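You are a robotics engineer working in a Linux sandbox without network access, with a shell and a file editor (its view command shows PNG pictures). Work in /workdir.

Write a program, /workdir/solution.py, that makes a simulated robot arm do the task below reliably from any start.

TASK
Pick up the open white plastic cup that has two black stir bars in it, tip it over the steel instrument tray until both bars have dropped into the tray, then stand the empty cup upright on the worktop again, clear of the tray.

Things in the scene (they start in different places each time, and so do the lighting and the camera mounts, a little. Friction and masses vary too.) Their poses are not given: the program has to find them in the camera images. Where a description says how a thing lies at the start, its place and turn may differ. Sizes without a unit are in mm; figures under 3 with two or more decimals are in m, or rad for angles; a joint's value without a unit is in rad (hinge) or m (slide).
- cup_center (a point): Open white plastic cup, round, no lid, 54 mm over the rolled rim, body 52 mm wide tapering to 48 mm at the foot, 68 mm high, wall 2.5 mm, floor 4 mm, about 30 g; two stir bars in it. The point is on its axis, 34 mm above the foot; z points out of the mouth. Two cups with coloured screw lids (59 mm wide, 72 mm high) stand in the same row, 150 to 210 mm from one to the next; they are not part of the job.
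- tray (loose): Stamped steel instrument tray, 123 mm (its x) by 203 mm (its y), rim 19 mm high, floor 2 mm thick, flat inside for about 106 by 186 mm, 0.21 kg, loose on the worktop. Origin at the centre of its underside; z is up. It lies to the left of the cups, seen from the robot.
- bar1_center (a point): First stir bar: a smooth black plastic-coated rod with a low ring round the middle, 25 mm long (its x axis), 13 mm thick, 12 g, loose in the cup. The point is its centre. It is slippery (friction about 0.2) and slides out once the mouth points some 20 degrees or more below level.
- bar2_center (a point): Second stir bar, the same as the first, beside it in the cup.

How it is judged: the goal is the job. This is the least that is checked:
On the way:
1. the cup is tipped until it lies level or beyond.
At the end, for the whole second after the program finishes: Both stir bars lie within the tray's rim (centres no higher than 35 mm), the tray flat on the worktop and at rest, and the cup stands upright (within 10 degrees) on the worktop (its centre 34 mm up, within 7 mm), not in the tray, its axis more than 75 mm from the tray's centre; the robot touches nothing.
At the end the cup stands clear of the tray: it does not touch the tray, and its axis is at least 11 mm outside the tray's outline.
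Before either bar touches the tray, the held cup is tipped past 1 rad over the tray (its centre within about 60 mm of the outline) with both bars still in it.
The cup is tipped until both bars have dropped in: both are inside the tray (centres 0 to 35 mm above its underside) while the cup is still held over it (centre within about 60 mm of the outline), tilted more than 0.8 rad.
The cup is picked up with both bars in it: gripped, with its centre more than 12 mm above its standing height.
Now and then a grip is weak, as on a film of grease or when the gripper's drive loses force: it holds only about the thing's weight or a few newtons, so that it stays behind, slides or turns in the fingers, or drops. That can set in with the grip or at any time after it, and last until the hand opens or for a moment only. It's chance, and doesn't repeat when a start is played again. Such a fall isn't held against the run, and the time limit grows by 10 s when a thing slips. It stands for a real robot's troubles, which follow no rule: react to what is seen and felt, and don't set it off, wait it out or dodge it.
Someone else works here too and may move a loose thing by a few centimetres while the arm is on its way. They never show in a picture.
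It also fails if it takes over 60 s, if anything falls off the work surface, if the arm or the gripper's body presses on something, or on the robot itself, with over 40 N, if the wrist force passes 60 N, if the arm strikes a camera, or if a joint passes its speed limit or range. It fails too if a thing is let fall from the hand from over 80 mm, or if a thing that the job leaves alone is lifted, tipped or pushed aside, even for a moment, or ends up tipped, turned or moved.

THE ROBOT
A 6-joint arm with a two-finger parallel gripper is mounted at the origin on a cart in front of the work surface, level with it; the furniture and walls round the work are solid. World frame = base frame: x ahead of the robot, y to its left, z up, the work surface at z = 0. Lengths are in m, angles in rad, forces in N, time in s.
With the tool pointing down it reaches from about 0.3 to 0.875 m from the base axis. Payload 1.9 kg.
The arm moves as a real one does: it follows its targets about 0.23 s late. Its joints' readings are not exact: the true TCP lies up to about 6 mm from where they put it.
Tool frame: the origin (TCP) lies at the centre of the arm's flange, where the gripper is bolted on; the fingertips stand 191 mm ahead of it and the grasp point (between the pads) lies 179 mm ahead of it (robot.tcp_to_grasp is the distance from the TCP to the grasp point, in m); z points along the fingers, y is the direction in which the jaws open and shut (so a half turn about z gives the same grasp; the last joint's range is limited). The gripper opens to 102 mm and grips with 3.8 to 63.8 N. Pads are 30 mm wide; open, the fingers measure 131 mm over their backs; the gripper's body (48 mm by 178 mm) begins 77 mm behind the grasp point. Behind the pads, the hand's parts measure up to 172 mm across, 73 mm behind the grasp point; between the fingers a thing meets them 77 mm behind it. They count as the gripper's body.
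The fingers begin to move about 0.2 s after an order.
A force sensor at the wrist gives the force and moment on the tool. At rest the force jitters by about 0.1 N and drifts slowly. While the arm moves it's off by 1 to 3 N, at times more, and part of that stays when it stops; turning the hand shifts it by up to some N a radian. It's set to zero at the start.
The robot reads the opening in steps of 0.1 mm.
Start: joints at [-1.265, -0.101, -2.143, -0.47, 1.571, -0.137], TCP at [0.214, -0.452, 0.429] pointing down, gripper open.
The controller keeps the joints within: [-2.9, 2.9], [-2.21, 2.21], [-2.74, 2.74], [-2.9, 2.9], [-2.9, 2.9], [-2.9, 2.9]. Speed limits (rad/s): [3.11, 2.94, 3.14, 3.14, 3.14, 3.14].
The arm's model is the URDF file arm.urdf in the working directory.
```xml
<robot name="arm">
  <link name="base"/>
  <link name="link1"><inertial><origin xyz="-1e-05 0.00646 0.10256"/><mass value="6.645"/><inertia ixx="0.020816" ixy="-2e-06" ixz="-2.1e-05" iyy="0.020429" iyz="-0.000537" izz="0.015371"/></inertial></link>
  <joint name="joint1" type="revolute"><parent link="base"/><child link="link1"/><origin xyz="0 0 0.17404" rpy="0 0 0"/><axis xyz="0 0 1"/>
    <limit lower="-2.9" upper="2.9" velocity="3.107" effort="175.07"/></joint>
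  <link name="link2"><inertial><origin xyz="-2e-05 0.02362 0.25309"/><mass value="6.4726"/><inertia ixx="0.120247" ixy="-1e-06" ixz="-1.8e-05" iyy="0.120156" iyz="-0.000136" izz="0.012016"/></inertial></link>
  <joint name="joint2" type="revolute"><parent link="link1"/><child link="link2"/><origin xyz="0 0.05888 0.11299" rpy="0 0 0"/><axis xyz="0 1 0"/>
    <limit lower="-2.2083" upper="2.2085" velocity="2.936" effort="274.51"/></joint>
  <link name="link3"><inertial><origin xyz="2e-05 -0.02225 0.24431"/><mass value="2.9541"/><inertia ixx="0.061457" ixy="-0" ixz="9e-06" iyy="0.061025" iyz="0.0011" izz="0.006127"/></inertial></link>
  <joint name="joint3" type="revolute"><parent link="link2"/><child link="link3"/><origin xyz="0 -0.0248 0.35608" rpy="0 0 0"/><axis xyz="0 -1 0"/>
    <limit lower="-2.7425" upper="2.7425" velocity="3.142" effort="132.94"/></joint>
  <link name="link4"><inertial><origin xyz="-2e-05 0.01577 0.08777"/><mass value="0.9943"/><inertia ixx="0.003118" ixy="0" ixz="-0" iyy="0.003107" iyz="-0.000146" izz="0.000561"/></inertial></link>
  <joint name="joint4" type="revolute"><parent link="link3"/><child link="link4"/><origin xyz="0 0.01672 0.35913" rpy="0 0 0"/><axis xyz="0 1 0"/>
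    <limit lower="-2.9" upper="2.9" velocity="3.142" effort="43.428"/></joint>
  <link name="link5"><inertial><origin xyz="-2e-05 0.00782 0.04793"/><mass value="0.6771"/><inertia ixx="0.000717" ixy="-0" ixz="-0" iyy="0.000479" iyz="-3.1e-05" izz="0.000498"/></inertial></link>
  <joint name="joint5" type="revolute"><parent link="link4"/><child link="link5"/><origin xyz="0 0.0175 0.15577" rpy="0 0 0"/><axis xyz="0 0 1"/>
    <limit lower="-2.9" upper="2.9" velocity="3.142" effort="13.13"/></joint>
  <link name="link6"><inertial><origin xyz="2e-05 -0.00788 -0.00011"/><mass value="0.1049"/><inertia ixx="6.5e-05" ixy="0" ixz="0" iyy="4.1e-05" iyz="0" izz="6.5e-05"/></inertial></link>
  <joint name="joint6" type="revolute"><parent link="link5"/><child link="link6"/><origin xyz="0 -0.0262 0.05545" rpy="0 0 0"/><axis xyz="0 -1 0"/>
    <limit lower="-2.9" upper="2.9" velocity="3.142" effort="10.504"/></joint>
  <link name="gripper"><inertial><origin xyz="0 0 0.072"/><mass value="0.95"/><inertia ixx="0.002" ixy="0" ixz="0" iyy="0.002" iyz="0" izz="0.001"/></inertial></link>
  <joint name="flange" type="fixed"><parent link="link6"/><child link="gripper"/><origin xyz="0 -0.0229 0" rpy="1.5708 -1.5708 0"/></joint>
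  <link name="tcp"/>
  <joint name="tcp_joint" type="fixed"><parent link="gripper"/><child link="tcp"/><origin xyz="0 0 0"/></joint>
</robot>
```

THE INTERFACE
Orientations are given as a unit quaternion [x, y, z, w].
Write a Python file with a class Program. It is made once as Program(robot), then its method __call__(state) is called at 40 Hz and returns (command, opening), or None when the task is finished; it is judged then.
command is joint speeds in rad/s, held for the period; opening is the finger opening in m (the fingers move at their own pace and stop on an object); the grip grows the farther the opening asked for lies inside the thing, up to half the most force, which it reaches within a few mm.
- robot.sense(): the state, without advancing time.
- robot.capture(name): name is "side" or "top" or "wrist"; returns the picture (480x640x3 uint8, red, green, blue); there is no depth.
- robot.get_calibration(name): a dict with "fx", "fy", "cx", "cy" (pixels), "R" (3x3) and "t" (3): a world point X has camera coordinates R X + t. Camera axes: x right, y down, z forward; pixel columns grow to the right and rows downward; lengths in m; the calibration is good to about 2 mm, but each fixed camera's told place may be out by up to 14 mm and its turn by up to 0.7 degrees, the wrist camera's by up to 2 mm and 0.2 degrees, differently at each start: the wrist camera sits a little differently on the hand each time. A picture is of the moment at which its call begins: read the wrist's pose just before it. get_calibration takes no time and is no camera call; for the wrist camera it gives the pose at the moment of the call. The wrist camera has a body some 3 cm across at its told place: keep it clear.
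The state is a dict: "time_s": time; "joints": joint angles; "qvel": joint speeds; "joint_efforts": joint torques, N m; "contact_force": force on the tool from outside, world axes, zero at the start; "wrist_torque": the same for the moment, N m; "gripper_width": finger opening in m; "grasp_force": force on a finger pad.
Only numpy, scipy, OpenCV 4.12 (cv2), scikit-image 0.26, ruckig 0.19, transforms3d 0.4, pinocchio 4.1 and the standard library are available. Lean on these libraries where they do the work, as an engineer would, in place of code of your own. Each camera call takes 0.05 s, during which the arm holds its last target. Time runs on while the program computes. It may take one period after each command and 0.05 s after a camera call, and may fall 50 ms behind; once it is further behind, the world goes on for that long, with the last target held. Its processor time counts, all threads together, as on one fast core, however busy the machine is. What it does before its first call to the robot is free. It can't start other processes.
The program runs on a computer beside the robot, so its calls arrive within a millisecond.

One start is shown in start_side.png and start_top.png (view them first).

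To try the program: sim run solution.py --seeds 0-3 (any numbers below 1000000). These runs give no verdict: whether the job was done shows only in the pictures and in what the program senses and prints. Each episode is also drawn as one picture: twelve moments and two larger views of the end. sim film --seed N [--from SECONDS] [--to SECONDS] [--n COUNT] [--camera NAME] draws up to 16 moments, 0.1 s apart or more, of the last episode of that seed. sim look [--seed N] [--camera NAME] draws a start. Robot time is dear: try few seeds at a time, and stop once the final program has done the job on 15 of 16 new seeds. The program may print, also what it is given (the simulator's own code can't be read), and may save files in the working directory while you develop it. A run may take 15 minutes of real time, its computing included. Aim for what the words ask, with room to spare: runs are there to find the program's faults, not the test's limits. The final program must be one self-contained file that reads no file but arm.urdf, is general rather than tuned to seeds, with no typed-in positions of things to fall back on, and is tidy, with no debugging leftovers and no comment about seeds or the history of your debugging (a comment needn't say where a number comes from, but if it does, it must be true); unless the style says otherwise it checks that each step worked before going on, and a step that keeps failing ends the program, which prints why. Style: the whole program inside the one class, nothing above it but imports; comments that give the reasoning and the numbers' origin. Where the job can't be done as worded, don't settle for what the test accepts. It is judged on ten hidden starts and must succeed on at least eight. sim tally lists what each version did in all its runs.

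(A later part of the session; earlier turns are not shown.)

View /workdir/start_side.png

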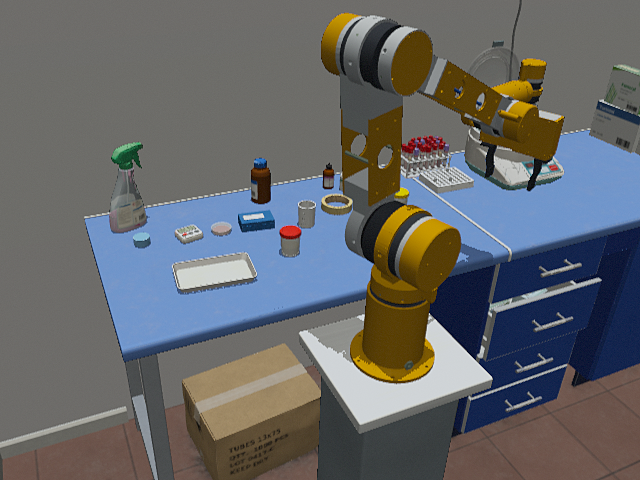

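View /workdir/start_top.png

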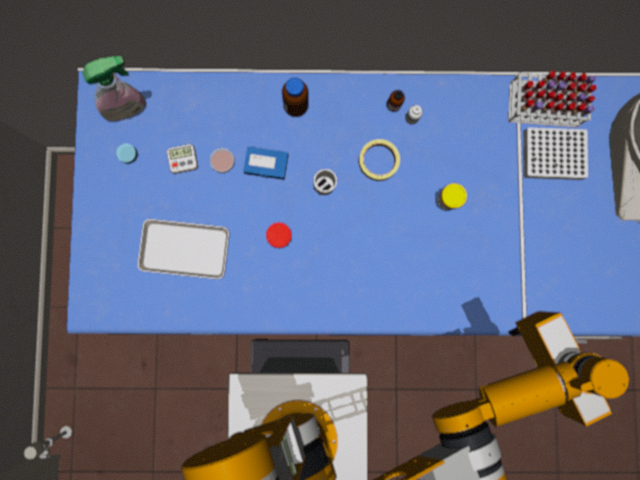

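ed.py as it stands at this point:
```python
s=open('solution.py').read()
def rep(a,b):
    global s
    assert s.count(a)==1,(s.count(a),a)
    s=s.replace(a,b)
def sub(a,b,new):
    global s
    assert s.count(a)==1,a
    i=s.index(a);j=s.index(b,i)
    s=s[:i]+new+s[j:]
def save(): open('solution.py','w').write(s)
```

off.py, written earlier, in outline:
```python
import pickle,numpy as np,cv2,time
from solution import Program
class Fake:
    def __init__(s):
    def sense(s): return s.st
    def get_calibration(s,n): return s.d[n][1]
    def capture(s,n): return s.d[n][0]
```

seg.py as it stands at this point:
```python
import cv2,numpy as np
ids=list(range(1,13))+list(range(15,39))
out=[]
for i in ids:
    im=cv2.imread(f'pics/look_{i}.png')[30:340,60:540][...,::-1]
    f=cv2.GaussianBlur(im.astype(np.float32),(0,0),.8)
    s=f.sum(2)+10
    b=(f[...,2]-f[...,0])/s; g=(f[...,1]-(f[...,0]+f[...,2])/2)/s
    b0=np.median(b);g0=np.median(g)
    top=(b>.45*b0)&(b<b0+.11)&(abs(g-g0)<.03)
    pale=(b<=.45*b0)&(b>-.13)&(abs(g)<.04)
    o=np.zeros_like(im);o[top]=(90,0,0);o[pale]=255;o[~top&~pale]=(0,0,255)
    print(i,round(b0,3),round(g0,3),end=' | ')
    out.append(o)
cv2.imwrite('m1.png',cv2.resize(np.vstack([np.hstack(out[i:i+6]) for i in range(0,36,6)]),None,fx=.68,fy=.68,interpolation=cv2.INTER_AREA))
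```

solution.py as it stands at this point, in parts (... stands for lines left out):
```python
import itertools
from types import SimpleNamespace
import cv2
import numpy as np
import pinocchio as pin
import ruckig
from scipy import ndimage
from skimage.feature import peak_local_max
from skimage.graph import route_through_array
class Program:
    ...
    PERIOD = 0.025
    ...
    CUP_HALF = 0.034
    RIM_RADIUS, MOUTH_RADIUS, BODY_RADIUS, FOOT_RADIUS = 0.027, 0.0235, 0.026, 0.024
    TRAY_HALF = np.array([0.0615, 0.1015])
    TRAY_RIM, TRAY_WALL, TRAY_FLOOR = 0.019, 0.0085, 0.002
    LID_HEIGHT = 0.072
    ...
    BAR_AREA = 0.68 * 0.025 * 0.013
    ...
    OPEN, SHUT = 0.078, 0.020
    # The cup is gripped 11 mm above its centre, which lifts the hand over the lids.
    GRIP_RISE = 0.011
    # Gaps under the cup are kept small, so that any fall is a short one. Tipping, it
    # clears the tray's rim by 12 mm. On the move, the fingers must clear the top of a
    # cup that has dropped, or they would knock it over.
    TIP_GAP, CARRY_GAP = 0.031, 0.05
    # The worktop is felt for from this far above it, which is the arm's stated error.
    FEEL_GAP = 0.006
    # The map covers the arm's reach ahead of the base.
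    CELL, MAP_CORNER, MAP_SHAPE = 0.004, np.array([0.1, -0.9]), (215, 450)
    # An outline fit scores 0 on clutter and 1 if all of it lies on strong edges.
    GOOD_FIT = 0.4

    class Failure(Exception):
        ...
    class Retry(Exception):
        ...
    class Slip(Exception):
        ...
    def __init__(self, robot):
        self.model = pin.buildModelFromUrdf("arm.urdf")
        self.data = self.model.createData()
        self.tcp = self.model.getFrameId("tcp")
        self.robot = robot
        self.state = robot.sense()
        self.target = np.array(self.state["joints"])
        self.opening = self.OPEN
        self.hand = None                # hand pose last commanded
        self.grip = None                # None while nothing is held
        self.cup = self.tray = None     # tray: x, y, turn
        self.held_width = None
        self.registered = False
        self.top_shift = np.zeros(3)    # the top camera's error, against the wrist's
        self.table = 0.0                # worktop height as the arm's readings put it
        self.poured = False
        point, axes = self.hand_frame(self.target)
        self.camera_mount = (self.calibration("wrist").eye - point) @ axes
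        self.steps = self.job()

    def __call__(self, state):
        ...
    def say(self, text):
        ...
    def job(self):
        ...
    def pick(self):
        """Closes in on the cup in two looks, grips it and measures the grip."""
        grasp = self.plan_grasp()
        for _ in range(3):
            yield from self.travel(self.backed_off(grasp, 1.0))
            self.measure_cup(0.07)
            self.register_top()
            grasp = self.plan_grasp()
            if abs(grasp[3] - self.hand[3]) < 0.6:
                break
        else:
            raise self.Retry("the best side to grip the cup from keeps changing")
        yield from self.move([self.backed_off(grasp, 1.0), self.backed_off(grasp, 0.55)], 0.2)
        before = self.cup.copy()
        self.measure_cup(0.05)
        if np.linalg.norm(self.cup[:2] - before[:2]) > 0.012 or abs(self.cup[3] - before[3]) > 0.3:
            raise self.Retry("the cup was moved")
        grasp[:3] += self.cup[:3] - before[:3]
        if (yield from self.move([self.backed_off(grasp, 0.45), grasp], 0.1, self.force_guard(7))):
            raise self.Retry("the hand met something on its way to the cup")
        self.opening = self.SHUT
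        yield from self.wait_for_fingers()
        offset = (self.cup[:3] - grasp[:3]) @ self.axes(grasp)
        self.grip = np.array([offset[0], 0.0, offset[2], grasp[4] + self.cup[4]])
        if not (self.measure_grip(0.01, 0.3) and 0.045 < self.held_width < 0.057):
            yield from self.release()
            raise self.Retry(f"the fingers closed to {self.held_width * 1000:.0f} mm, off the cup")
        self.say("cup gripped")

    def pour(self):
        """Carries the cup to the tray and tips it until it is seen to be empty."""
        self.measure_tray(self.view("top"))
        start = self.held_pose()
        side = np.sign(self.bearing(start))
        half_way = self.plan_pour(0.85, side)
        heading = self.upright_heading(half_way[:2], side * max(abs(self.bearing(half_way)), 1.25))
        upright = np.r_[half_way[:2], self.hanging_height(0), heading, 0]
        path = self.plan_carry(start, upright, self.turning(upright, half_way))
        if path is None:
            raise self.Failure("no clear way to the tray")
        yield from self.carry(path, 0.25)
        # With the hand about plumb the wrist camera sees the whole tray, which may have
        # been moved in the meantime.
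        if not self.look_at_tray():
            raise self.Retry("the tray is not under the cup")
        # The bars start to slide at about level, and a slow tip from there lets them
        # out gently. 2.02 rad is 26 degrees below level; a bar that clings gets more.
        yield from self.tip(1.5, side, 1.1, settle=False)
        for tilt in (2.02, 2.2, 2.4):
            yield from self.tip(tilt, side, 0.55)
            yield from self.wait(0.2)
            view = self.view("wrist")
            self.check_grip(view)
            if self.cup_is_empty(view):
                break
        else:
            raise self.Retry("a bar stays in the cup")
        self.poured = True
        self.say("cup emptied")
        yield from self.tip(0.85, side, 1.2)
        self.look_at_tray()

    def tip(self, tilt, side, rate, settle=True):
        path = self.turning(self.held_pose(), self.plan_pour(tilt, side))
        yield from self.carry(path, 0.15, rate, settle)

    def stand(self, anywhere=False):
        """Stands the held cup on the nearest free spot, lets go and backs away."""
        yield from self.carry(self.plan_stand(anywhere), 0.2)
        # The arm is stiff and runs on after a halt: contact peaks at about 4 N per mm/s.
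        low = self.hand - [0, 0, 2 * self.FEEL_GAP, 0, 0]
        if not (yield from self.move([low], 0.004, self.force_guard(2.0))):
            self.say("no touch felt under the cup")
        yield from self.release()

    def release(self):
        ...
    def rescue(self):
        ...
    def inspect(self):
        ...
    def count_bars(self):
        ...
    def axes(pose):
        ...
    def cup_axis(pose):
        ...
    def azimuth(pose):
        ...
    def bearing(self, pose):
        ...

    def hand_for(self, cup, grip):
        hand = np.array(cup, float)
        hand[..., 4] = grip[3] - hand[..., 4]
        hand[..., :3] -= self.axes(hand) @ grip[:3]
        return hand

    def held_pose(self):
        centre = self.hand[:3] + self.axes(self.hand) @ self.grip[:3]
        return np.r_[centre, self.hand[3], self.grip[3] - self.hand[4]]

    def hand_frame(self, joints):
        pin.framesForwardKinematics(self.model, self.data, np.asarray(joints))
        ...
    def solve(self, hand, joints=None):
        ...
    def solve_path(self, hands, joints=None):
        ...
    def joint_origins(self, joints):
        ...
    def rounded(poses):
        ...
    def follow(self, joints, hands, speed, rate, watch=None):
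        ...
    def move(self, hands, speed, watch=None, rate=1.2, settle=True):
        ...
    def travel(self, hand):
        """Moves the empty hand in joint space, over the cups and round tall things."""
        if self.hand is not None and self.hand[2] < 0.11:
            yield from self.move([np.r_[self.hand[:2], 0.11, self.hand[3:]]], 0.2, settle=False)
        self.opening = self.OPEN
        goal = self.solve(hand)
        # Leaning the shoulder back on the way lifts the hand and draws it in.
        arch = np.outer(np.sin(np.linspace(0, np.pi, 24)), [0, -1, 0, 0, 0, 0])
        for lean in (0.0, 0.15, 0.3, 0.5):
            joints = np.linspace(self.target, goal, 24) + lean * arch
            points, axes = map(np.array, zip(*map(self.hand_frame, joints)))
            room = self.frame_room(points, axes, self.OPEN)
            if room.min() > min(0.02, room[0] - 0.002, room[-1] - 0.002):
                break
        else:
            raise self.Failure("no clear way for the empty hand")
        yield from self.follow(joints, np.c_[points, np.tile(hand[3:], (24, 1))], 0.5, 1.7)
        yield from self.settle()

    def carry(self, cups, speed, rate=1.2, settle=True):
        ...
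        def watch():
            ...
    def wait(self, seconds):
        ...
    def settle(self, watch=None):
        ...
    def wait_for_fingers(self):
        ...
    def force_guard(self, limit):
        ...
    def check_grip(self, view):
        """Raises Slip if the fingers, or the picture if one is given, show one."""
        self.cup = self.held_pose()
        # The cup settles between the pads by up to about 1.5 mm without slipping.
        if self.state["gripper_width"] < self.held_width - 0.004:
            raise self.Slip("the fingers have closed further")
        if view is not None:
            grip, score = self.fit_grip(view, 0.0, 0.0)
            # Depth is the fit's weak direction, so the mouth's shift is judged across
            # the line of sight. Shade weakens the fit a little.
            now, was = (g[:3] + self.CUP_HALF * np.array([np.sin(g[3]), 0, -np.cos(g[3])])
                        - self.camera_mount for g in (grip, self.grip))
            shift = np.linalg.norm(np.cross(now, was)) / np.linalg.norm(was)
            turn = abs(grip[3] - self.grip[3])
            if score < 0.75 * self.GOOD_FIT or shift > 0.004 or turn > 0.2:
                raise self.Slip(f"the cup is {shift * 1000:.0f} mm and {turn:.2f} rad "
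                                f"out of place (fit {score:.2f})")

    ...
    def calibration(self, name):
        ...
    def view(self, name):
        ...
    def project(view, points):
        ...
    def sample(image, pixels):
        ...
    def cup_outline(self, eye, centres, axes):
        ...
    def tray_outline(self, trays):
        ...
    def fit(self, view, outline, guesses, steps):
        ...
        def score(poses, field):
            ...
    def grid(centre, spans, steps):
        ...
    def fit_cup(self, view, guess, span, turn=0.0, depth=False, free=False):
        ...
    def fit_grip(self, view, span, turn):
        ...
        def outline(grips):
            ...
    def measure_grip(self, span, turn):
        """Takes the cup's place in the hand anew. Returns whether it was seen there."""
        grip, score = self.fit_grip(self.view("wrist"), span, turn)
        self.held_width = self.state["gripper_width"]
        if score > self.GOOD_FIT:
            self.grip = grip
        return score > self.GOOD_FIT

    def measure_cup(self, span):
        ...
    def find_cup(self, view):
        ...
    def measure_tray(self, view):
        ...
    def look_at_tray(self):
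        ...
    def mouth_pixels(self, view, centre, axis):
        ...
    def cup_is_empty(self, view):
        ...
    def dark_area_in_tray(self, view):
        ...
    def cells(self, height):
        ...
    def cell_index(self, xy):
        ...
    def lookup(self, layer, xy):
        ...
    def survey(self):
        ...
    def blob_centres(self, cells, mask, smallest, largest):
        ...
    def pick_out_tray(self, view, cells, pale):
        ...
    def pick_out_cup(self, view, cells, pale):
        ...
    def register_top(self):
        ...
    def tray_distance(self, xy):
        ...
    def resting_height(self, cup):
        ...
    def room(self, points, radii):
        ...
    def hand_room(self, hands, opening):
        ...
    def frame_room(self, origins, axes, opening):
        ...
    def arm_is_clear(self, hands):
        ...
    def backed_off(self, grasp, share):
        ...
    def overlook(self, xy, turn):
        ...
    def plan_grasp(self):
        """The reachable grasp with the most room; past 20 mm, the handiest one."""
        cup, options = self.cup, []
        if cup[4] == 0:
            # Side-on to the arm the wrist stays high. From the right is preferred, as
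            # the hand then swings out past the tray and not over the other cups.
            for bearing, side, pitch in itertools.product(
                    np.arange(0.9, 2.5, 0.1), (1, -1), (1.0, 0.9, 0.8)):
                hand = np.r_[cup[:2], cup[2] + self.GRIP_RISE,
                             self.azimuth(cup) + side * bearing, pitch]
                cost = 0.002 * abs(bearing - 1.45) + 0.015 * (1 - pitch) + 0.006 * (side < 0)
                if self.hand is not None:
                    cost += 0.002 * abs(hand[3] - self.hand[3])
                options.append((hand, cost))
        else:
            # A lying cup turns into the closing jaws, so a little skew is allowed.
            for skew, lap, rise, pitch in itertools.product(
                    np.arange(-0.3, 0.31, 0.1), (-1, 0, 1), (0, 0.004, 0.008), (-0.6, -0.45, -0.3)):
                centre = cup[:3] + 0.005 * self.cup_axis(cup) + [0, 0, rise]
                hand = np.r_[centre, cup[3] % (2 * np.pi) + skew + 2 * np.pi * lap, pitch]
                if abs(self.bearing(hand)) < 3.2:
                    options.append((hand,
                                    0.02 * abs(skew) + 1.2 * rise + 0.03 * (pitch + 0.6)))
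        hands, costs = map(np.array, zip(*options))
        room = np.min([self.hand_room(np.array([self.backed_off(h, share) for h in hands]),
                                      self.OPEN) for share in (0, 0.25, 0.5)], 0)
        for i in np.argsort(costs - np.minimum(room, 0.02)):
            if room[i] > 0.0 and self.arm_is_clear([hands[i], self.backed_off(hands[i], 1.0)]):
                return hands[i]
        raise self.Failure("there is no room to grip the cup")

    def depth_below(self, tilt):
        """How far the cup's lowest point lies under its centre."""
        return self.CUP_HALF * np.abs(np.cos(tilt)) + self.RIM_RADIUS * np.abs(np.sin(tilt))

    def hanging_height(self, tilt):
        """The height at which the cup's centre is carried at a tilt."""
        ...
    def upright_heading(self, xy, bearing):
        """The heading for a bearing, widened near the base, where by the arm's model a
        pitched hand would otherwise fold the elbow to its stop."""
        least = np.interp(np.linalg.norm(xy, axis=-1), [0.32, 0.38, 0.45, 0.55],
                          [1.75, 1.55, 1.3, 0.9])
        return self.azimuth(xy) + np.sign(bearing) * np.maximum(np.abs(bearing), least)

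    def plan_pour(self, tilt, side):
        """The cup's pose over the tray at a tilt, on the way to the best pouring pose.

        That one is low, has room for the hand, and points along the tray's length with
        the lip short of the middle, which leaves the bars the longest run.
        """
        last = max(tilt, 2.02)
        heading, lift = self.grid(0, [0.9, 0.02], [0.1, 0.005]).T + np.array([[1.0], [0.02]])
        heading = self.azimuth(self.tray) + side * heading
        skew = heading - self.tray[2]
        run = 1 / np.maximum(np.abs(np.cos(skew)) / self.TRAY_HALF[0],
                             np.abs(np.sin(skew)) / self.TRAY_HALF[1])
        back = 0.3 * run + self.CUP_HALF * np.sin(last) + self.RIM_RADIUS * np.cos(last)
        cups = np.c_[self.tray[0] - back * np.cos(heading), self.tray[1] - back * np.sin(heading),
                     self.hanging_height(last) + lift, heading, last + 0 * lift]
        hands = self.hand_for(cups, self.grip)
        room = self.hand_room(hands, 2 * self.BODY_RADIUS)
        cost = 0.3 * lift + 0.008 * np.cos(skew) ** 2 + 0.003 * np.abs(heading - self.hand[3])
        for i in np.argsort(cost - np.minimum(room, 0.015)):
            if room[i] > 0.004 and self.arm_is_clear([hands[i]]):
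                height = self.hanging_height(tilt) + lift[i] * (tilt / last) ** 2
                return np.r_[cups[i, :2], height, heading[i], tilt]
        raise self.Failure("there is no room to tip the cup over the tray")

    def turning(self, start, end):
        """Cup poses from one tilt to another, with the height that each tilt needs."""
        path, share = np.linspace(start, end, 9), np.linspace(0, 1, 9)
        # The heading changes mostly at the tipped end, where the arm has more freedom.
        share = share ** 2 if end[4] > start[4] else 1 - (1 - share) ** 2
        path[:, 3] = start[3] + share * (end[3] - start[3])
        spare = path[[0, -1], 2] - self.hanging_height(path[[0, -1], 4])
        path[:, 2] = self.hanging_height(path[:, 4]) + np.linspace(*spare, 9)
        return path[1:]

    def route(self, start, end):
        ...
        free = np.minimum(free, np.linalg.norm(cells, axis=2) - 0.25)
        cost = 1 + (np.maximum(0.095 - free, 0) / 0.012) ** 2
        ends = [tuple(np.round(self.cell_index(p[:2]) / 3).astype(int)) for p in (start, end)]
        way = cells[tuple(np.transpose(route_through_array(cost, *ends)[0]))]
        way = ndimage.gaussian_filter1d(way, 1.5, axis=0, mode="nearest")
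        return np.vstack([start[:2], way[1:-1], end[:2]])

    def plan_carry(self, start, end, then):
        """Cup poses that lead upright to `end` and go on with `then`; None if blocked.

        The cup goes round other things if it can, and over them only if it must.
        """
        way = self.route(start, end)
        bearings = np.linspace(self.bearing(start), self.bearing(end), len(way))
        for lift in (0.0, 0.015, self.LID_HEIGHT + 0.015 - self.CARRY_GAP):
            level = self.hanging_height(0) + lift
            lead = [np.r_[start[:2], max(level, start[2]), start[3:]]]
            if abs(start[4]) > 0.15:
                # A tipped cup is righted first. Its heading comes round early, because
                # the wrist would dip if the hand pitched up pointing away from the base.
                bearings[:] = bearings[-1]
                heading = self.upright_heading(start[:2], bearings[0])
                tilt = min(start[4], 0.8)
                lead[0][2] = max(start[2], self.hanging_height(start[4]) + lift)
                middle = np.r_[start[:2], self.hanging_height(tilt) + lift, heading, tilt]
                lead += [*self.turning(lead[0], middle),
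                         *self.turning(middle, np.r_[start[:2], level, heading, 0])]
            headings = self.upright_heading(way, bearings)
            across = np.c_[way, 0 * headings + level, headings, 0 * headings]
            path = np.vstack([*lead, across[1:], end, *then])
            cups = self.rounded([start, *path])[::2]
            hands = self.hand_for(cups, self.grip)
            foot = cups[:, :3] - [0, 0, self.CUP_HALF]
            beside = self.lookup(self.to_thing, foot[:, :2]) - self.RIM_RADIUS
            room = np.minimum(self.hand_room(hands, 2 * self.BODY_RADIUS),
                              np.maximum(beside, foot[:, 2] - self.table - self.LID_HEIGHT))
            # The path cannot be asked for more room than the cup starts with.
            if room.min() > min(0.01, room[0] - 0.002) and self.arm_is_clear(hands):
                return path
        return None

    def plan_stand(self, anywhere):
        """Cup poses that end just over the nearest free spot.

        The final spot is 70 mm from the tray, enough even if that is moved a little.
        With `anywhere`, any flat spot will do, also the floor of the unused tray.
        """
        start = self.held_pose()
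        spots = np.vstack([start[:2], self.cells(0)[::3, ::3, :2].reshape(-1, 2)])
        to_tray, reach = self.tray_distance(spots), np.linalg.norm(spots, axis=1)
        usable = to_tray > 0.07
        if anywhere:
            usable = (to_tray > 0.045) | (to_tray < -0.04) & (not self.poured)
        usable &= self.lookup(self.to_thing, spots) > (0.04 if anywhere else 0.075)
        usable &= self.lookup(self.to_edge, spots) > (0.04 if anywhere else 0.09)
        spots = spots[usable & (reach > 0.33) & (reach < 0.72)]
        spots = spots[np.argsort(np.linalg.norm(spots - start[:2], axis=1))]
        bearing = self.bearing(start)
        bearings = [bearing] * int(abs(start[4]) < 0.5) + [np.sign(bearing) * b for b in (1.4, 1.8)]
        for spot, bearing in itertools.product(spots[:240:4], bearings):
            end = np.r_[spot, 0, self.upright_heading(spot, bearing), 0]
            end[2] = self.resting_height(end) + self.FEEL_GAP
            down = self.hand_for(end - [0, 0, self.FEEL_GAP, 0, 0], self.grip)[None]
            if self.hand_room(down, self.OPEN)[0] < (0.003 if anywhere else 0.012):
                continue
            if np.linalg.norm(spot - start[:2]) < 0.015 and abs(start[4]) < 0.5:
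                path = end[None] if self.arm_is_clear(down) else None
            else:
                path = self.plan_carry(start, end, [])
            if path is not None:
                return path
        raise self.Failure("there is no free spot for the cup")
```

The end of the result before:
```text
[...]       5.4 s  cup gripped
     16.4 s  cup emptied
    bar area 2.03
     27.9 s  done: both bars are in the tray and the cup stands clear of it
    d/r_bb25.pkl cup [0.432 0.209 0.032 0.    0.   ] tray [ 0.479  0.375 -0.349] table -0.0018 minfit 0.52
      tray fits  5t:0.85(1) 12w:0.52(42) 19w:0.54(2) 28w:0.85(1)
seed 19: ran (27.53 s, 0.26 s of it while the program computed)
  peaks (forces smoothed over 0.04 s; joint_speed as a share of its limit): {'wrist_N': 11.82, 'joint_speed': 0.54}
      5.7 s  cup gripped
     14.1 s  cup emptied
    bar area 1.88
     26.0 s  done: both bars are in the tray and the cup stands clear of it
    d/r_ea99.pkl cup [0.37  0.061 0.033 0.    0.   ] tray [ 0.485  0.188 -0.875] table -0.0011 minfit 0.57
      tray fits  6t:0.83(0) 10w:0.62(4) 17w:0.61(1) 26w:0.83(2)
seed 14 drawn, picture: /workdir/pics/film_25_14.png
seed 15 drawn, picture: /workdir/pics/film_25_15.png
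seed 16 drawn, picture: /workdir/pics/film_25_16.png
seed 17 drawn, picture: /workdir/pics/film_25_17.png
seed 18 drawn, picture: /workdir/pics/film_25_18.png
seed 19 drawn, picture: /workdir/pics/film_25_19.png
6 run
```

```bash
cd /workdir; python - <<'E'
import pickle,glob,numpy as np
for f in sorted(glob.glob('d/r_*')):
    P,L,F=pickle.load(open(f,'rb'))
    g=[(l[0]['grasp_force'],l[0]['gripper_width']) for i,l in enumerate(L) if i>30 and all(x[3]<.03 for x in L[i-28:i+1])]
    g=np.array(g);print(f,g.min(0).round(4),g.max(0).round(4))
E
sim film --seed 18 --from 12 --to 17 --n 12 --camera wrist
```

View /workdir/pics/film_25_18.png

```text
d/r_00d6.pkl [0.   0.02] [31.6953  0.0569]
d/r_04a0.pkl [31.6693  0.0495] [31.7004  0.0496]
d/r_0ad3.pkl [31.4667  0.0513] [31.895   0.0513]
d/r_4ac8.pkl [0.   0.02] [32.0054  0.0573]
d/r_535b.pkl [31.4051  0.0503] [31.7093  0.0504]
d/r_614a.pkl [0.   0.02] [31.7406  0.0556]
d/r_6ac3.pkl [31.6944  0.0497] [31.7383  0.0497]
d/r_747e.pkl [31.7462  0.0496] [31.8925  0.0496]
d/r_87ea.pkl [31.6564  0.0509] [31.8145  0.0509]
d/r_8b3a.pkl [0.     0.0291] [36.1363  0.0519]
d/r_8cd1.pkl [31.7392  0.0495] [31.8134  0.0495]
d/r_ad3f.pkl [31.5355  0.0504] [31.7448  0.0505]
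d/r_bb25.pkl [31.7419  0.0511] [31.912   0.0512]
d/r_ca7d.pkl [31.2261  0.0497] [31.7904  0.0512]
d/r_d762.pkl [31.6142  0.0507] [31.7513  0.0508]
d/r_ea99.pkl [31.4812  0.0501] [31.6873  0.0503]
d/r_f319.pkl [31.8061  0.0508] [31.9155  0.0508]
picture: /workdir/pics/part_2_18.png
```

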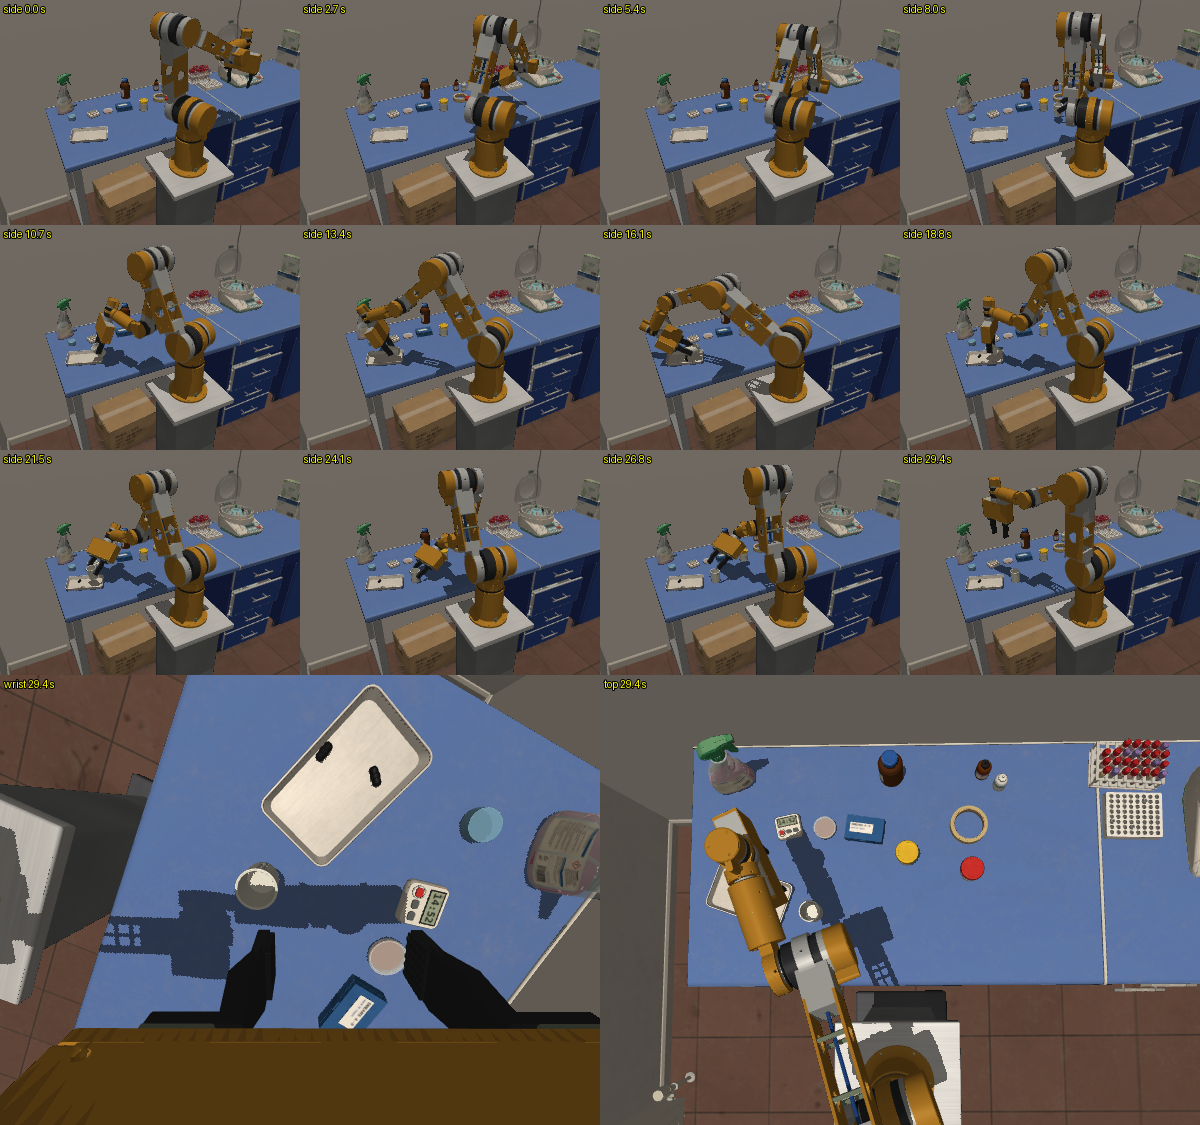

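```bash
cd /workdir; python - <<'E'
from ed import *
rep("        self.held_width = None\n","        self.held_width = self.held_force = None\n")
rep('''        self.held_width = self.state["gripper_width"]
''','''        self.held_width, self.held_force = self.state["gripper_width"], self.state["grasp_force"]
''')
rep('''        if not (self.measure_grip(0.01, 0.3) and 0.045 < self.held_width < 0.057):
            yield from self.release()
            raise self.Retry(f"the fingers closed to {self.held_width * 1000:.0f} mm, off the cup")
''','''        # A sound grip is about the cup's width and half the gripper's 63.8 N.
        seen = self.measure_grip(0.01, 0.3)
        if not (seen and 0.045 < self.held_width < 0.057 and self.held_force > 10):
            yield from self.release()
            raise self.Retry(f"poor grip: {self.held_width * 1000:.0f} mm, {self.held_force:.0f} N")
''')
rep('''            raise self.Slip("the fingers have closed further")
''','''            raise self.Slip("the fingers have closed further")
        if self.state["grasp_force"] < 0.3 * self.held_force - 2:
            raise self.Slip("the grip has lost its force")
''')
save()
E
cat > stress.py <<'E'
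from off import *
import sys,collections,traceback,copy
from multiprocessing import Pool
class K(Program):
    def say(s,t): s.msgs.append(t)
    def survey(s): pass
    def measure_cup(s,span): s.cup=s.true.copy()
    def register_top(s): pass
    def view(s,n): return None
    def measure_grip(s,a,b): s.held_width=.05;s.held_force=30;return True
    def check_grip(s,v): s.cup=s.held_pose()
    def measure_tray(s,v):
        if s.grip is not None and s.held_pose()[4]>.5 and s.dt is not None: s.tray=s.tray+s.dt;s.dt=None
        return True
    def cup_is_empty(s,v): return s.held_pose()[4]>s.need
    def find_cup(s,v): s.cup=s.true.copy();return True
    def dark_area_in_tray(s,v): return 2*s.BAR_AREA
    def release(s):
        yield from super().release(); s.true=s.cup.copy()
def one(a):
    i,k,mode=a
    rng=np.random.default_rng(i*100+k)
    r=Fake(); r.d['top']=(cv2.imread(f'pics/look_{i}.png')[...,::-1].copy(),r.d['top'][1])
    p=K(r);p.msgs=[];p.view=lambda n:Program.view(p,n);p.measure_tray=None;Program.survey(p);del p.view,p.measure_tray
    def rnd(m):
        a=rng.uniform(0,7);return rng.uniform(.015,m)*np.array([np.cos(a),np.sin(a)])
    for _ in range(50):
        p.dt=np.r_[rnd(.04),0]
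        c=p.cells(0)[...,:2][p.to_thing==0]
        if p.tray_distance(c-p.dt[:2]).min()>.003: break
    p.need=rng.choice([1.9,1.9,2.1,2.3])
    for _ in range(200):
        t=p.cup.copy()
        if mode=='up': t[:2]+=rnd(.035)*(k>0)
        else:
            u=rng.uniform();t[:2]=u*p.cup[:2]+(1-u)*p.tray[:2]+rnd(.1);t[2:]=.026,rng.uniform(-3.14,3.14),np.pi/2
        d=p.tray_distance(t[:2])
        if p.lookup(p.to_thing,t[None,:2])[0]>(.04 if mode=='up' else .06) and (d>.035 or mode!='up' and d<-.04): break
    p.true=t.copy()
    if mode!='up':
        p.cup=t.copy();p.hand=np.r_[.45,0,.28,1.4,0];p.target=p.solve(p.hand);p.dt=None
    T=0;room=9;vm=0;arm=9
    try:
      while 1:
        st=dict(time_s=T,joints=p.target.copy(),gripper_width=.05,grasp_force=30,contact_force=np.zeros(3))
        o=p(st);T+=.025
        if o is None:break
        vm=max(vm,abs(o[0]).max())
        if int(T*40)%3==0:
            pt,ax=p.hand_frame(p.target);x=p.frame_room(pt[None],ax[None],max(p.opening,.052))[0]
            if x<room: room=x;when=T
            arm=min(arm,p.room(p.joint_origins(p.target)[3:],.055).min())
    except Exception: return a,traceback.format_exc(),T,0,0,0,0,t
    return a,p.msgs[-1],T,room,when,vm,arm,np.r_[t[:2],(p.bearing(t)+np.pi)%(2*np.pi)-np.pi]
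if __name__=='__main__':
  ids=list(range(1,13))+list(range(15,39))
  for mode in('up','ly'):
    R=Pool(4).map(one,[(i,k,mode) for i in ids for k in range(5 if mode=='up' else 3)])
    print(mode,collections.Counter(r[1] for r in R),'T',max(r[2] for r in R),'v',max(r[5] for r in R),'arm',min(r[6] for r in R))
    for r in R:
        if not r[1].startswith('done') or r[3]<.007 and mode=='up' or r[3]<0: print(r[0],r[1][:45],'T%.1f room %.4f @%.1f v%.1f'%r[2:6],r[7])
E
OMP_NUM_THREADS=1 python stress.py
```

```text
multiprocessing.pool.RemoteTraceback: 
"""
Traceback (most recent call last):
  File "/workdir/stress.py", line 54, in one
    return a,p.msgs[-1],T,room,when,vm,arm,np.r_[t[:2],(p.bearing(t)+np.pi)%(2*np.pi)-np.pi]
                               ^^^^
UnboundLocalError: cannot access local variable 'when' where it is not associated with a value
"""

The above exception was the direct cause of the following exception:

Traceback (most recent call last):
  File "/workdir/stress.py", line 58, in <module>
    R=Pool(4).map(one,[(i,k,mode) for i in ids for k in range(5 if mode=='up' else 3)])
UnboundLocalError: cannot access local variable 'when' where it is not associated with a value
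```

```bash
cd /workdir; sed -i 's/T=0;room=9;/T=0;when=0;room=9;/' stress.py; OMP_NUM_THREADS=1 python stress.py
```

```text
up Counter({'done: both bars are in the tray and the cup stands clear of it': 164, 'stopped: there is no room to tip the cup over the tray': 7, 'stopped: no clear way for the empty hand': 5, "stopped: a move leaves the arm's range": 4}) T 27.349999999999515 v 1.6999822163166878 arm 0.005766009405432364
(1, 0, 'up') done: both bars are in the tray and the cup s T21.6 room 0.0062 @18.8 v1.7 [ 0.5111 -0.0683  0.1328]
(1, 4, 'up') done: both bars are in the tray and the cup s T21.8 room 0.0062 @19.1 v1.7 [ 0.5255 -0.051   0.0967]
(4, 0, 'up') done: both bars are in the tray and the cup s T20.9 room 0.0062 @18.1 v1.7 [ 0.4951 -0.4234  0.7074]
(4, 1, 'up') done: both bars are in the tray and the cup s T25.3 room 0.0062 @22.5 v1.7 [ 0.5269 -0.4332  0.6882]
(4, 4, 'up') done: both bars are in the tray and the cup s T24.6 room 0.0062 @21.8 v1.7 [ 0.4783 -0.4392  0.7429]
(5, 2, 'up') stopped: there is no room to tip the cup over T11.7 room 0.0173 @11.3 v1.7 [ 0.5939 -0.0146  0.0246]
(8, 2, 'up') stopped: a move leaves the arm's range T13.5 room 0.0179 @13.3 v1.7 [ 0.601  -0.256   0.4026]
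(9, 2, 'up') done: both bars are in the tray and the cup s T20.3 room 0.0062 @17.6 v1.7 [ 0.4462 -0.1334  0.2905]
(9, 3, 'up') done: both bars are in the tray and the cup s T22.3 room 0.0062 @19.6 v1.7 [ 0.4896 -0.1173  0.2352]
(9, 4, 'up') done: both bars are in the tray and the cup s T24.4 room 0.0062 @21.6 v1.7 [ 0.4558 -0.0946  0.2047]
(15, 0, 'up') stopped: there is no room to tip the cup over T12.1 room 0.0085 @11.0 v1.2 [ 0.5906 -0.0084  0.0142]
(15, 1, 'up') stopped: there is no room to tip the cup over T12.2 room 0.0171 @11.6 v1.2 [ 0.6083 -0.0036  0.0059]
(15, 3, 'up') stopped: there is no room to tip the cup over T13.0 room 0.0094 @12.4 v1.7 [ 0.5586 -0.0112  0.0201]
(16, 2, 'up') stopped: there is no room to tip the cup over T10.4 room 0.0112 @9.8 v1.7 [ 0.627  -0.0573  0.0911]
(16, 3, 'up') stopped: there is no room to tip the cup over T12.3 room 0.0043 @12.2 v1.7 [ 0.6338 -0.0578  0.091 ]
(16, 4, 'up') stopped: there is no room to tip the cup over T10.5 room 0.0173 @10.3 v1.7 [ 0.6294 -0.0776  0.1227]
(17, 1, 'up') done: both bars are in the tray and the cup s T24.4 room 0.0062 @21.6 v1.7 [ 0.4414 -0.2424  0.5022]
(17, 4, 'up') done: both bars are in the tray and the cup s T24.5 room 0.0062 @21.7 v1.7 [ 0.4416 -0.2642  0.5391]
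(20, 2, 'up') done: both bars are in the tray and the cup s T25.5 room 0.0062 @22.7 v1.7 [ 0.4431 -0.3287  0.6382]
(21, 3, 'up') stopped: a move leaves the arm's range T13.7 room 0.0226 @13.5 v1.7 [ 0.5514 -0.3093  0.5112]
(22, 0, 'up') done: both bars are in the tray and the cup s T24.1 room 0.0062 @12.0 v1.7 [ 0.6071 -0.0048  0.0079]
(24, 4, 'up') done: both bars are in the tray and the cup s T23.0 room 0.0062 @20.3 v1.7 [ 0.5388 -0.3219  0.5386]
(28, 2, 'up') done: both bars are in the tray and the cup s T24.1 room 0.0062 @21.3 v1.7 [ 0.4035 -0.1849  0.4297]
(28, 3, 'up') done: both bars are in the tray and the cup s T20.7 room 0.0062 @17.9 v1.7 [ 0.4064 -0.1648  0.3853]
(28, 4, 'up') done: both bars are in the tray and the cup s T21.3 room 0.0062 @18.6 v1.7 [ 0.3957 -0.169   0.4036]
(30, 2, 'up') done: both bars are in the tray and the cup s T24.3 room 0.0044 @12.8 v1.7 [ 0.5375  0.0033 -0.0062]
(31, 0, 'up') done: both bars are in the tray and the cup s T22.8 room 0.0062 @20.0 v1.7 [ 0.4734 -0.3198  0.5941]
(31, 2, 'up') stopped: a move leaves the arm's range T12.7 room 0.0173 @12.5 v1.7 [ 0.4728 -0.3022  0.5688]
(31, 4, 'up') stopped: a move leaves the arm's range T13.9 room 0.0226 @13.7 v1.7 [ 0.4731 -0.3392  0.6221]
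(33, 0, 'up') stopped: no clear way for the empty hand T0.0 room 9.0000 @0.0 v0.0 [ 0.6591 -0.0498  0.0754]
(33, 1, 'up') stopped: no clear way for the empty hand T0.0 room 9.0000 @0.0 v0.0 [ 0.678  -0.0227  0.0334]
(33, 2, 'up') stopped: no clear way for the empty hand T0.0 room 9.0000 @0.0 v0.0 [ 0.6739 -0.0564  0.0835]
(33, 3, 'up') stopped: no clear way for the empty hand T0.0 room 9.0000 @0.0 v0.0 [ 0.6852 -0.0373  0.0544]
(33, 4, 'up') stopped: no clear way for the empty hand T0.0 room 9.0000 @0.0 v0.0 [ 0.653  -0.0233  0.0357]
(37, 1, 'up') done: both bars are in the tray and the cup s T20.9 room 0.0062 @18.2 v1.7 [ 0.546  -0.1616  0.2878]
ly Counter({'done: both bars are in the tray and the cup stands clear of it': 95, 'stopped: there is no room to grip the cup': 9, 'stopped: no clear way to the tray': 2, 'stopped: there is no room to tip the cup over the tray': 1, 'stopped: no clear way for the empty hand': 1}) T 41.824999999998695 v 1.699986808902132 arm -0.00610721241782735
(9, 0, 'ly') stopped: no clear way to the tray T17.0 room 0.0076 @4.0 v1.7 [ 0.4181  0.0605 -2.2457]
(12, 2, 'ly') stopped: there is no room to grip the cup T0.0 room 9.0000 @0.0 v0.0 [ 0.4659  0.1473 -3.0787]
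(16, 0, 'ly') done: both bars are in the tray and the cup s T33.8 room -0.0083 @3.5 v1.7 [ 0.5861  0.124  -1.2818]
(16, 2, 'ly') stopped: there is no room to tip the cup over T22.1 room 0.0076 @4.2 v1.7 [ 0.5873 -0.0442 -2.1279]
(17, 1, 'ly') done: both bars are in the tray and the cup s T33.4 room -0.0114 @3.4 v1.7 [ 0.4592  0.3189 -0.3213]
(23, 2, 'ly') stopped: there is no room to grip the cup T0.0 room 9.0000 @0.0 v0.0 [ 0.3871  0.2158 -2.1494]
(24, 0, 'ly') done: both bars are in the tray and the cup s T34.5 room -0.0114 @3.2 v1.7 [0.5239 0.3    0.0832]
(24, 1, 'ly') stopped: no clear way for the empty hand T0.0 room 9.0000 @0.0 v0.0 [ 0.58   -0.3179  0.1262]
(26, 2, 'ly') stopped: there is no room to grip the cup T0.0 room 9.0000 @0.0 v0.0 [ 0.3796  0.0521 -3.0658]
(27, 2, 'ly') stopped: no clear way to the tray T16.3 room 0.0076 @3.9 v1.7 [ 0.5642  0.0362 -1.7091]
(28, 1, 'ly') stopped: there is no room to grip the cup T0.0 room 9.0000 @0.0 v0.0 [ 0.3751 -0.0757 -2.8001]
(28, 2, 'ly') stopped: there is no room to grip the cup T0.0 room 9.0000 @0.0 v0.0 [ 0.4058 -0.1172  2.7029]
(34, 1, 'ly') stopped: there is no room to grip the cup T0.0 room 9.0000 @0.0 v0.0 [0.4925 0.332  1.8687]
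(35, 0, 'ly') stopped: there is no room to grip the cup T0.0 room 9.0000 @0.0 v0.0 [ 0.4003 -0.0485 -2.2466]
(35, 2, 'ly') stopped: there is no room to grip the cup T0.0 room 9.0000 @0.0 v0.0 [0.371  0.1413 2.1949]
(36, 1, 'ly') stopped: there is no room to grip the cup T0.0 room 9.0000 @0.0 v0.0 [0.456  0.2444 1.3169]
```

```bash
cd /workdir; python - <<'E'
from ed import *
sub('''        start = self.held_pose()
        side = np.sign(self.bearing(start))
''',"        yield from self.carry(path, 0.25)",'''        path = self.plan_delivery(self.held_pose(), self.grip)
        if path is None:
            raise self.Retry("no clear way to the tray with this grip")
''')
rep("self.tip(1.5, side, 1.1, settle=False)","self.tip(1.5, 1.1, settle=False)")
rep("for tilt in (2.02, 2.2, 2.4):","for tilt in self.POUR_TILT + np.array([0, 0.18, 0.36]):")
rep("self.tip(tilt, side, 0.55)","self.tip(tilt, 0.55)")
rep("self.tip(0.85, side, 1.2)","self.tip(self.LOOK_TILT, 1.2)")
rep("out gently. 2.02 rad is 26 degrees below level; a bar that clings gets more.","out gently. A bar that clings gets a steeper slope.")
rep("    # The worktop is felt for","""    # Tilts: the one that brings the hand about plumb; and 26 degrees below level, past
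    # the 20 at which the bars are said to slide.
    LOOK_TILT, POUR_TILT = 0.85, 2.02
    # The worktop is felt for""")
sub("    def tip(self","    def stand(",'''    def tip(self, tilt, rate, settle=True):
        start = self.held_pose()
        end = self.plan_tip(start, self.grip, tilt)
        if end is None:
            raise self.Retry("no room to tip the cup over the tray with this grip")
        yield from self.carry(self.turning(start, end), 0.15, rate, settle)

''')
rep('''        for lean in (0.0, 0.15, 0.3, 0.5):
            joints = np.linspace(self.target, goal, 24) + lean * arch
            points, axes = map(np.array, zip(*map(self.hand_frame, joints)))
            room = self.frame_room(points, axes, self.OPEN)
            if room.min() > min(0.02, room[0] - 0.002, room[-1] - 0.002):
                break
        else:
            raise self.Failure("no clear way for the empty hand")
''','''        ways = []
        for lean in (0.0, 0.15, 0.3, 0.5):
            joints = np.linspace(self.target, goal, 24) + lean * arch
            points, axes = map(np.array, zip(*map(self.hand_frame, joints)))
            ways.append((min(self.frame_room(points, axes, self.OPEN).min(), 0.02), joints, points))
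        room, joints, points = max(ways, key=lambda way: way[0])
        if room <= 0:
            raise self.Failure("no clear way for the empty hand")
''')
sub("        room = np.min([self.hand_room(np.array([self.backed_off","    def depth_below",'''        approach = [np.array([self.backed_off(h, share) for h in hands]) for share in (0, 0.25, 0.5, 1)]
        room = np.min([self.hand_room(poses, self.OPEN) for poses in approach]
                      + [self.hand_room(hands, 2 * self.BODY_RADIUS)], 0)
        order = np.argsort(costs - np.minimum(room, 0.02))
        usable = (hands[i] for i in order
                  if room[i] > 0 and self.arm_is_clear([hands[i], approach[-1][i]]))
        for hand in itertools.islice(usable, 30):
            if (self.poured or cup[4] != 0 or self.plan_delivery(
                    np.r_[cup[:3], hand[3], 0], self.grip_for(hand)) is not None):
                return hand
        raise self.Failure("there is no room to grip the cup and pour from it")

''')
rep('''        """The reachable grasp with the most room; past 20 mm, the handiest one."""''','''        """Of the grasps that allow the pour, the roomiest; past 20 mm, the handiest."""''')
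rep('''        offset = (self.cup[:3] - grasp[:3]) @ self.axes(grasp)
        self.grip = np.array([offset[0], 0.0, offset[2], grasp[4] + self.cup[4]])
''','''        self.grip = self.grip_for(grasp)
''')
rep("    def held_pose(self):",'''    def grip_for(self, hand):
        """The grip that closing the fingers gives: they centre the cup between them."""
        offset = (self.cup[:3] - hand[:3]) @ self.axes(hand)
        return np.array([offset[0], 0.0, offset[2], hand[4] + self.cup[4]])

    def held_pose(self):''')
sub("    def plan_pour(","    def turning",'''    def plan_delivery(self, start, grip):
        """Cup poses from where it stands to half-tipped over the tray, or None."""
        end = self.plan_tip(start, grip, self.LOOK_TILT)
        if end is None:
            return None
        bearing = np.sign(self.bearing(start)) * max(abs(self.bearing(end)), 1.25)
        upright = np.r_[end[:2], self.hanging_height(0), self.upright_heading(end[:2], bearing), 0]
        return self.plan_carry(start, upright, self.turning(upright, end), grip)

    def plan_tip(self, start, grip, tilt):
        """The cup's pose at a tilt on the way to the best pouring pose, or None.

        That one is low, has room for the hand, and points along the tray's length with
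        the lip short of the middle, which leaves the bars the longest run. It is raised
        by 40 mm at most, so that the bars never fall as far as 80 mm.
        """
        last = max(tilt, self.POUR_TILT)
        bearing, lift = self.grid([1.1, 0.02], [1.0, 0.02], [0.1, 0.005]).T
        heading = self.azimuth(self.tray) + np.sign(self.bearing(start)) * bearing
        if start[4] > 0.5:
            heading = start[3] + bearing - 1.1
        skew = heading - self.tray[2]
        run = 1 / np.maximum(np.abs(np.cos(skew)) / self.TRAY_HALF[0],
                             np.abs(np.sin(skew)) / self.TRAY_HALF[1])
        back = 0.3 * run + self.CUP_HALF * np.sin(last) + self.RIM_RADIUS * np.cos(last)
        cups = np.c_[self.tray[0] - back * np.cos(heading), self.tray[1] - back * np.sin(heading),
                     self.hanging_height(last) + lift, heading, last + 0 * lift]
        room = self.hand_room(self.hand_for(cups, grip), 2 * self.BODY_RADIUS)
        cost = 0.3 * lift + 0.008 * np.cos(skew) ** 2 + 0.003 * np.abs(heading - start[3])
        order = np.argsort(cost - np.minimum(room, 0.015))
        for i in order[room[order] > 0.005]:
            height = self.hanging_height(tilt) + lift[i] * (tilt / last) ** 2
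            end = np.r_[cups[i, :2], height, heading[i], tilt]
            path = [self.turning(start, end)] if start[4] > 0.5 else [end]
            hands = self.hand_for(np.vstack([*path, self.turning(end, cups[i])]), grip)
            if (self.arm_is_clear(hands[-1:]) and self.arm_is_clear(hands)
                    and self.hand_room(hands, 2 * self.BODY_RADIUS).min() > 0.004):
                return end
        return None

''')
rep("def plan_carry(self, start, end, then):","def plan_carry(self, start, end, then, grip):")
rep("            hands = self.hand_for(cups, self.grip)\n            foot","            hands = self.hand_for(cups, grip)\n            foot")
rep("self.plan_carry(start, end, [])","self.plan_carry(start, end, [], self.grip)")
rep("(0, 0.004, 0.008), (-0.6","(0, 0.004, 0.008, 0.011), (-0.6")
save()
E
sed -i "s/if not r\[1\].startswith('done') or r\[3\]<.007/if not r[1].startswith('done') or r[7][-1]>99 or r[3]<.006/; s/return a,p.msgs\[-1\],T/return a,p.msgs[-1] if not any('retry' in m for m in p.msgs) else 'R '+[m for m in p.msgs if 'retry' in m][0][7:30]+'>'+p.msgs[-1],T/" stress.py; OMP_NUM_THREADS=1 python stress.py
```

```text
up Counter({'done: both bars are in the tray and the cup stands clear of it': 169, 'R no room to tip the cup >done: both bars are in the tray and the cup stands clear of it': 6, 'R no room to tip the cup >stopped: six rounds did not finish the job': 5}) T 111.77500000000829 v 1.6999822163166878 arm 0.007002372482123924
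(5, 2, 'up') R no room to tip the cup >done: both bars are T41.1 room 0.0037 @18.5 v1.7 [ 0.5939 -0.0146  0.0246]
(8, 2, 'up') R no room to tip the cup >stopped: six rounds T111.8 room 0.0068 @20.3 v1.7 [ 0.601  -0.256   0.4026]
(15, 0, 'up') R no room to tip the cup >done: both bars are T42.6 room 0.0011 @18.1 v1.7 [ 0.5906 -0.0084  0.0142]
(15, 1, 'up') R no room to tip the cup >stopped: six rounds T108.8 room 0.0054 @19.0 v1.2 [ 0.6083 -0.0036  0.0059]
(15, 3, 'up') R no room to tip the cup >stopped: six rounds T109.8 room 0.0092 @37.9 v1.7 [ 0.5586 -0.0112  0.0201]
(16, 2, 'up') R no room to tip the cup >stopped: six rounds T107.2 room 0.0099 @18.8 v1.7 [ 0.627  -0.0573  0.0911]
(16, 3, 'up') R no room to tip the cup >stopped: six rounds T107.2 room 0.0099 @18.8 v1.7 [ 0.6338 -0.0578  0.091 ]
(21, 3, 'up') R no room to tip the cup >done: both bars are T44.2 room 0.0061 @20.6 v1.7 [ 0.5514 -0.3093  0.5112]
(22, 0, 'up') done: both bars are in the tray and the cup s T23.9 room 0.0058 @11.9 v1.7 [ 0.6071 -0.0048  0.0079]
(30, 2, 'up') done: both bars are in the tray and the cup s T24.4 room 0.0058 @12.9 v1.7 [ 0.5375  0.0033 -0.0062]
(31, 2, 'up') R no room to tip the cup >done: both bars are T40.8 room 0.0029 @19.4 v1.7 [ 0.4728 -0.3022  0.5688]
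(32, 1, 'up') R no room to tip the cup >done: both bars are T45.0 room 0.0097 @21.2 v1.7 [ 0.499  -0.3931  0.6672]
(33, 0, 'up') R no room to tip the cup >done: both bars are T41.2 room 0.0029 @18.0 v1.7 [ 0.6591 -0.0498  0.0754]
ly Counter({'done: both bars are in the tray and the cup stands clear of it': 100, 'stopped: there is no room to grip the cup and pour from it': 5, 'R no room to tip the cup >done: both bars are in the tray and the cup stands clear of it': 1, 'R no room to tip the cup >stopped: six rounds did not finish the job': 1, 'stopped: no clear way for the empty hand': 1}) T 100.57500000000574 v 1.699986808902132 arm -0.00610721241782735
(8, 2, 'ly') R no room to tip the cup >done: both bars are T54.3 room 0.0035 @28.2 v1.7 [ 0.5439  0.1048 -0.3055]
(16, 2, 'ly') R no room to tip the cup >stopped: six rounds T100.6 room 0.0076 @4.2 v1.7 [ 0.5873 -0.0442 -2.1279]
(24, 1, 'ly') stopped: no clear way for the empty hand T0.0 room 9.0000 @0.0 v0.0 [ 0.58   -0.3179  0.1262]
(26, 2, 'ly') stopped: there is no room to grip the cup and T0.0 room 9.0000 @0.0 v0.0 [ 0.3796  0.0521 -3.0658]
(28, 1, 'ly') stopped: there is no room to grip the cup and T0.0 room 9.0000 @0.0 v0.0 [ 0.3751 -0.0757 -2.8001]
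(28, 2, 'ly') stopped: there is no room to grip the cup and T0.0 room 9.0000 @0.0 v0.0 [ 0.4058 -0.1172  2.7029]
(35, 0, 'ly') stopped: there is no room to grip the cup and T0.0 room 9.0000 @0.0 v0.0 [ 0.4003 -0.0485 -2.2466]
(35, 2, 'ly') stopped: there is no room to grip the cup and T0.0 room 9.0000 @0.0 v0.0 [0.371  0.1413 2.1949]
```

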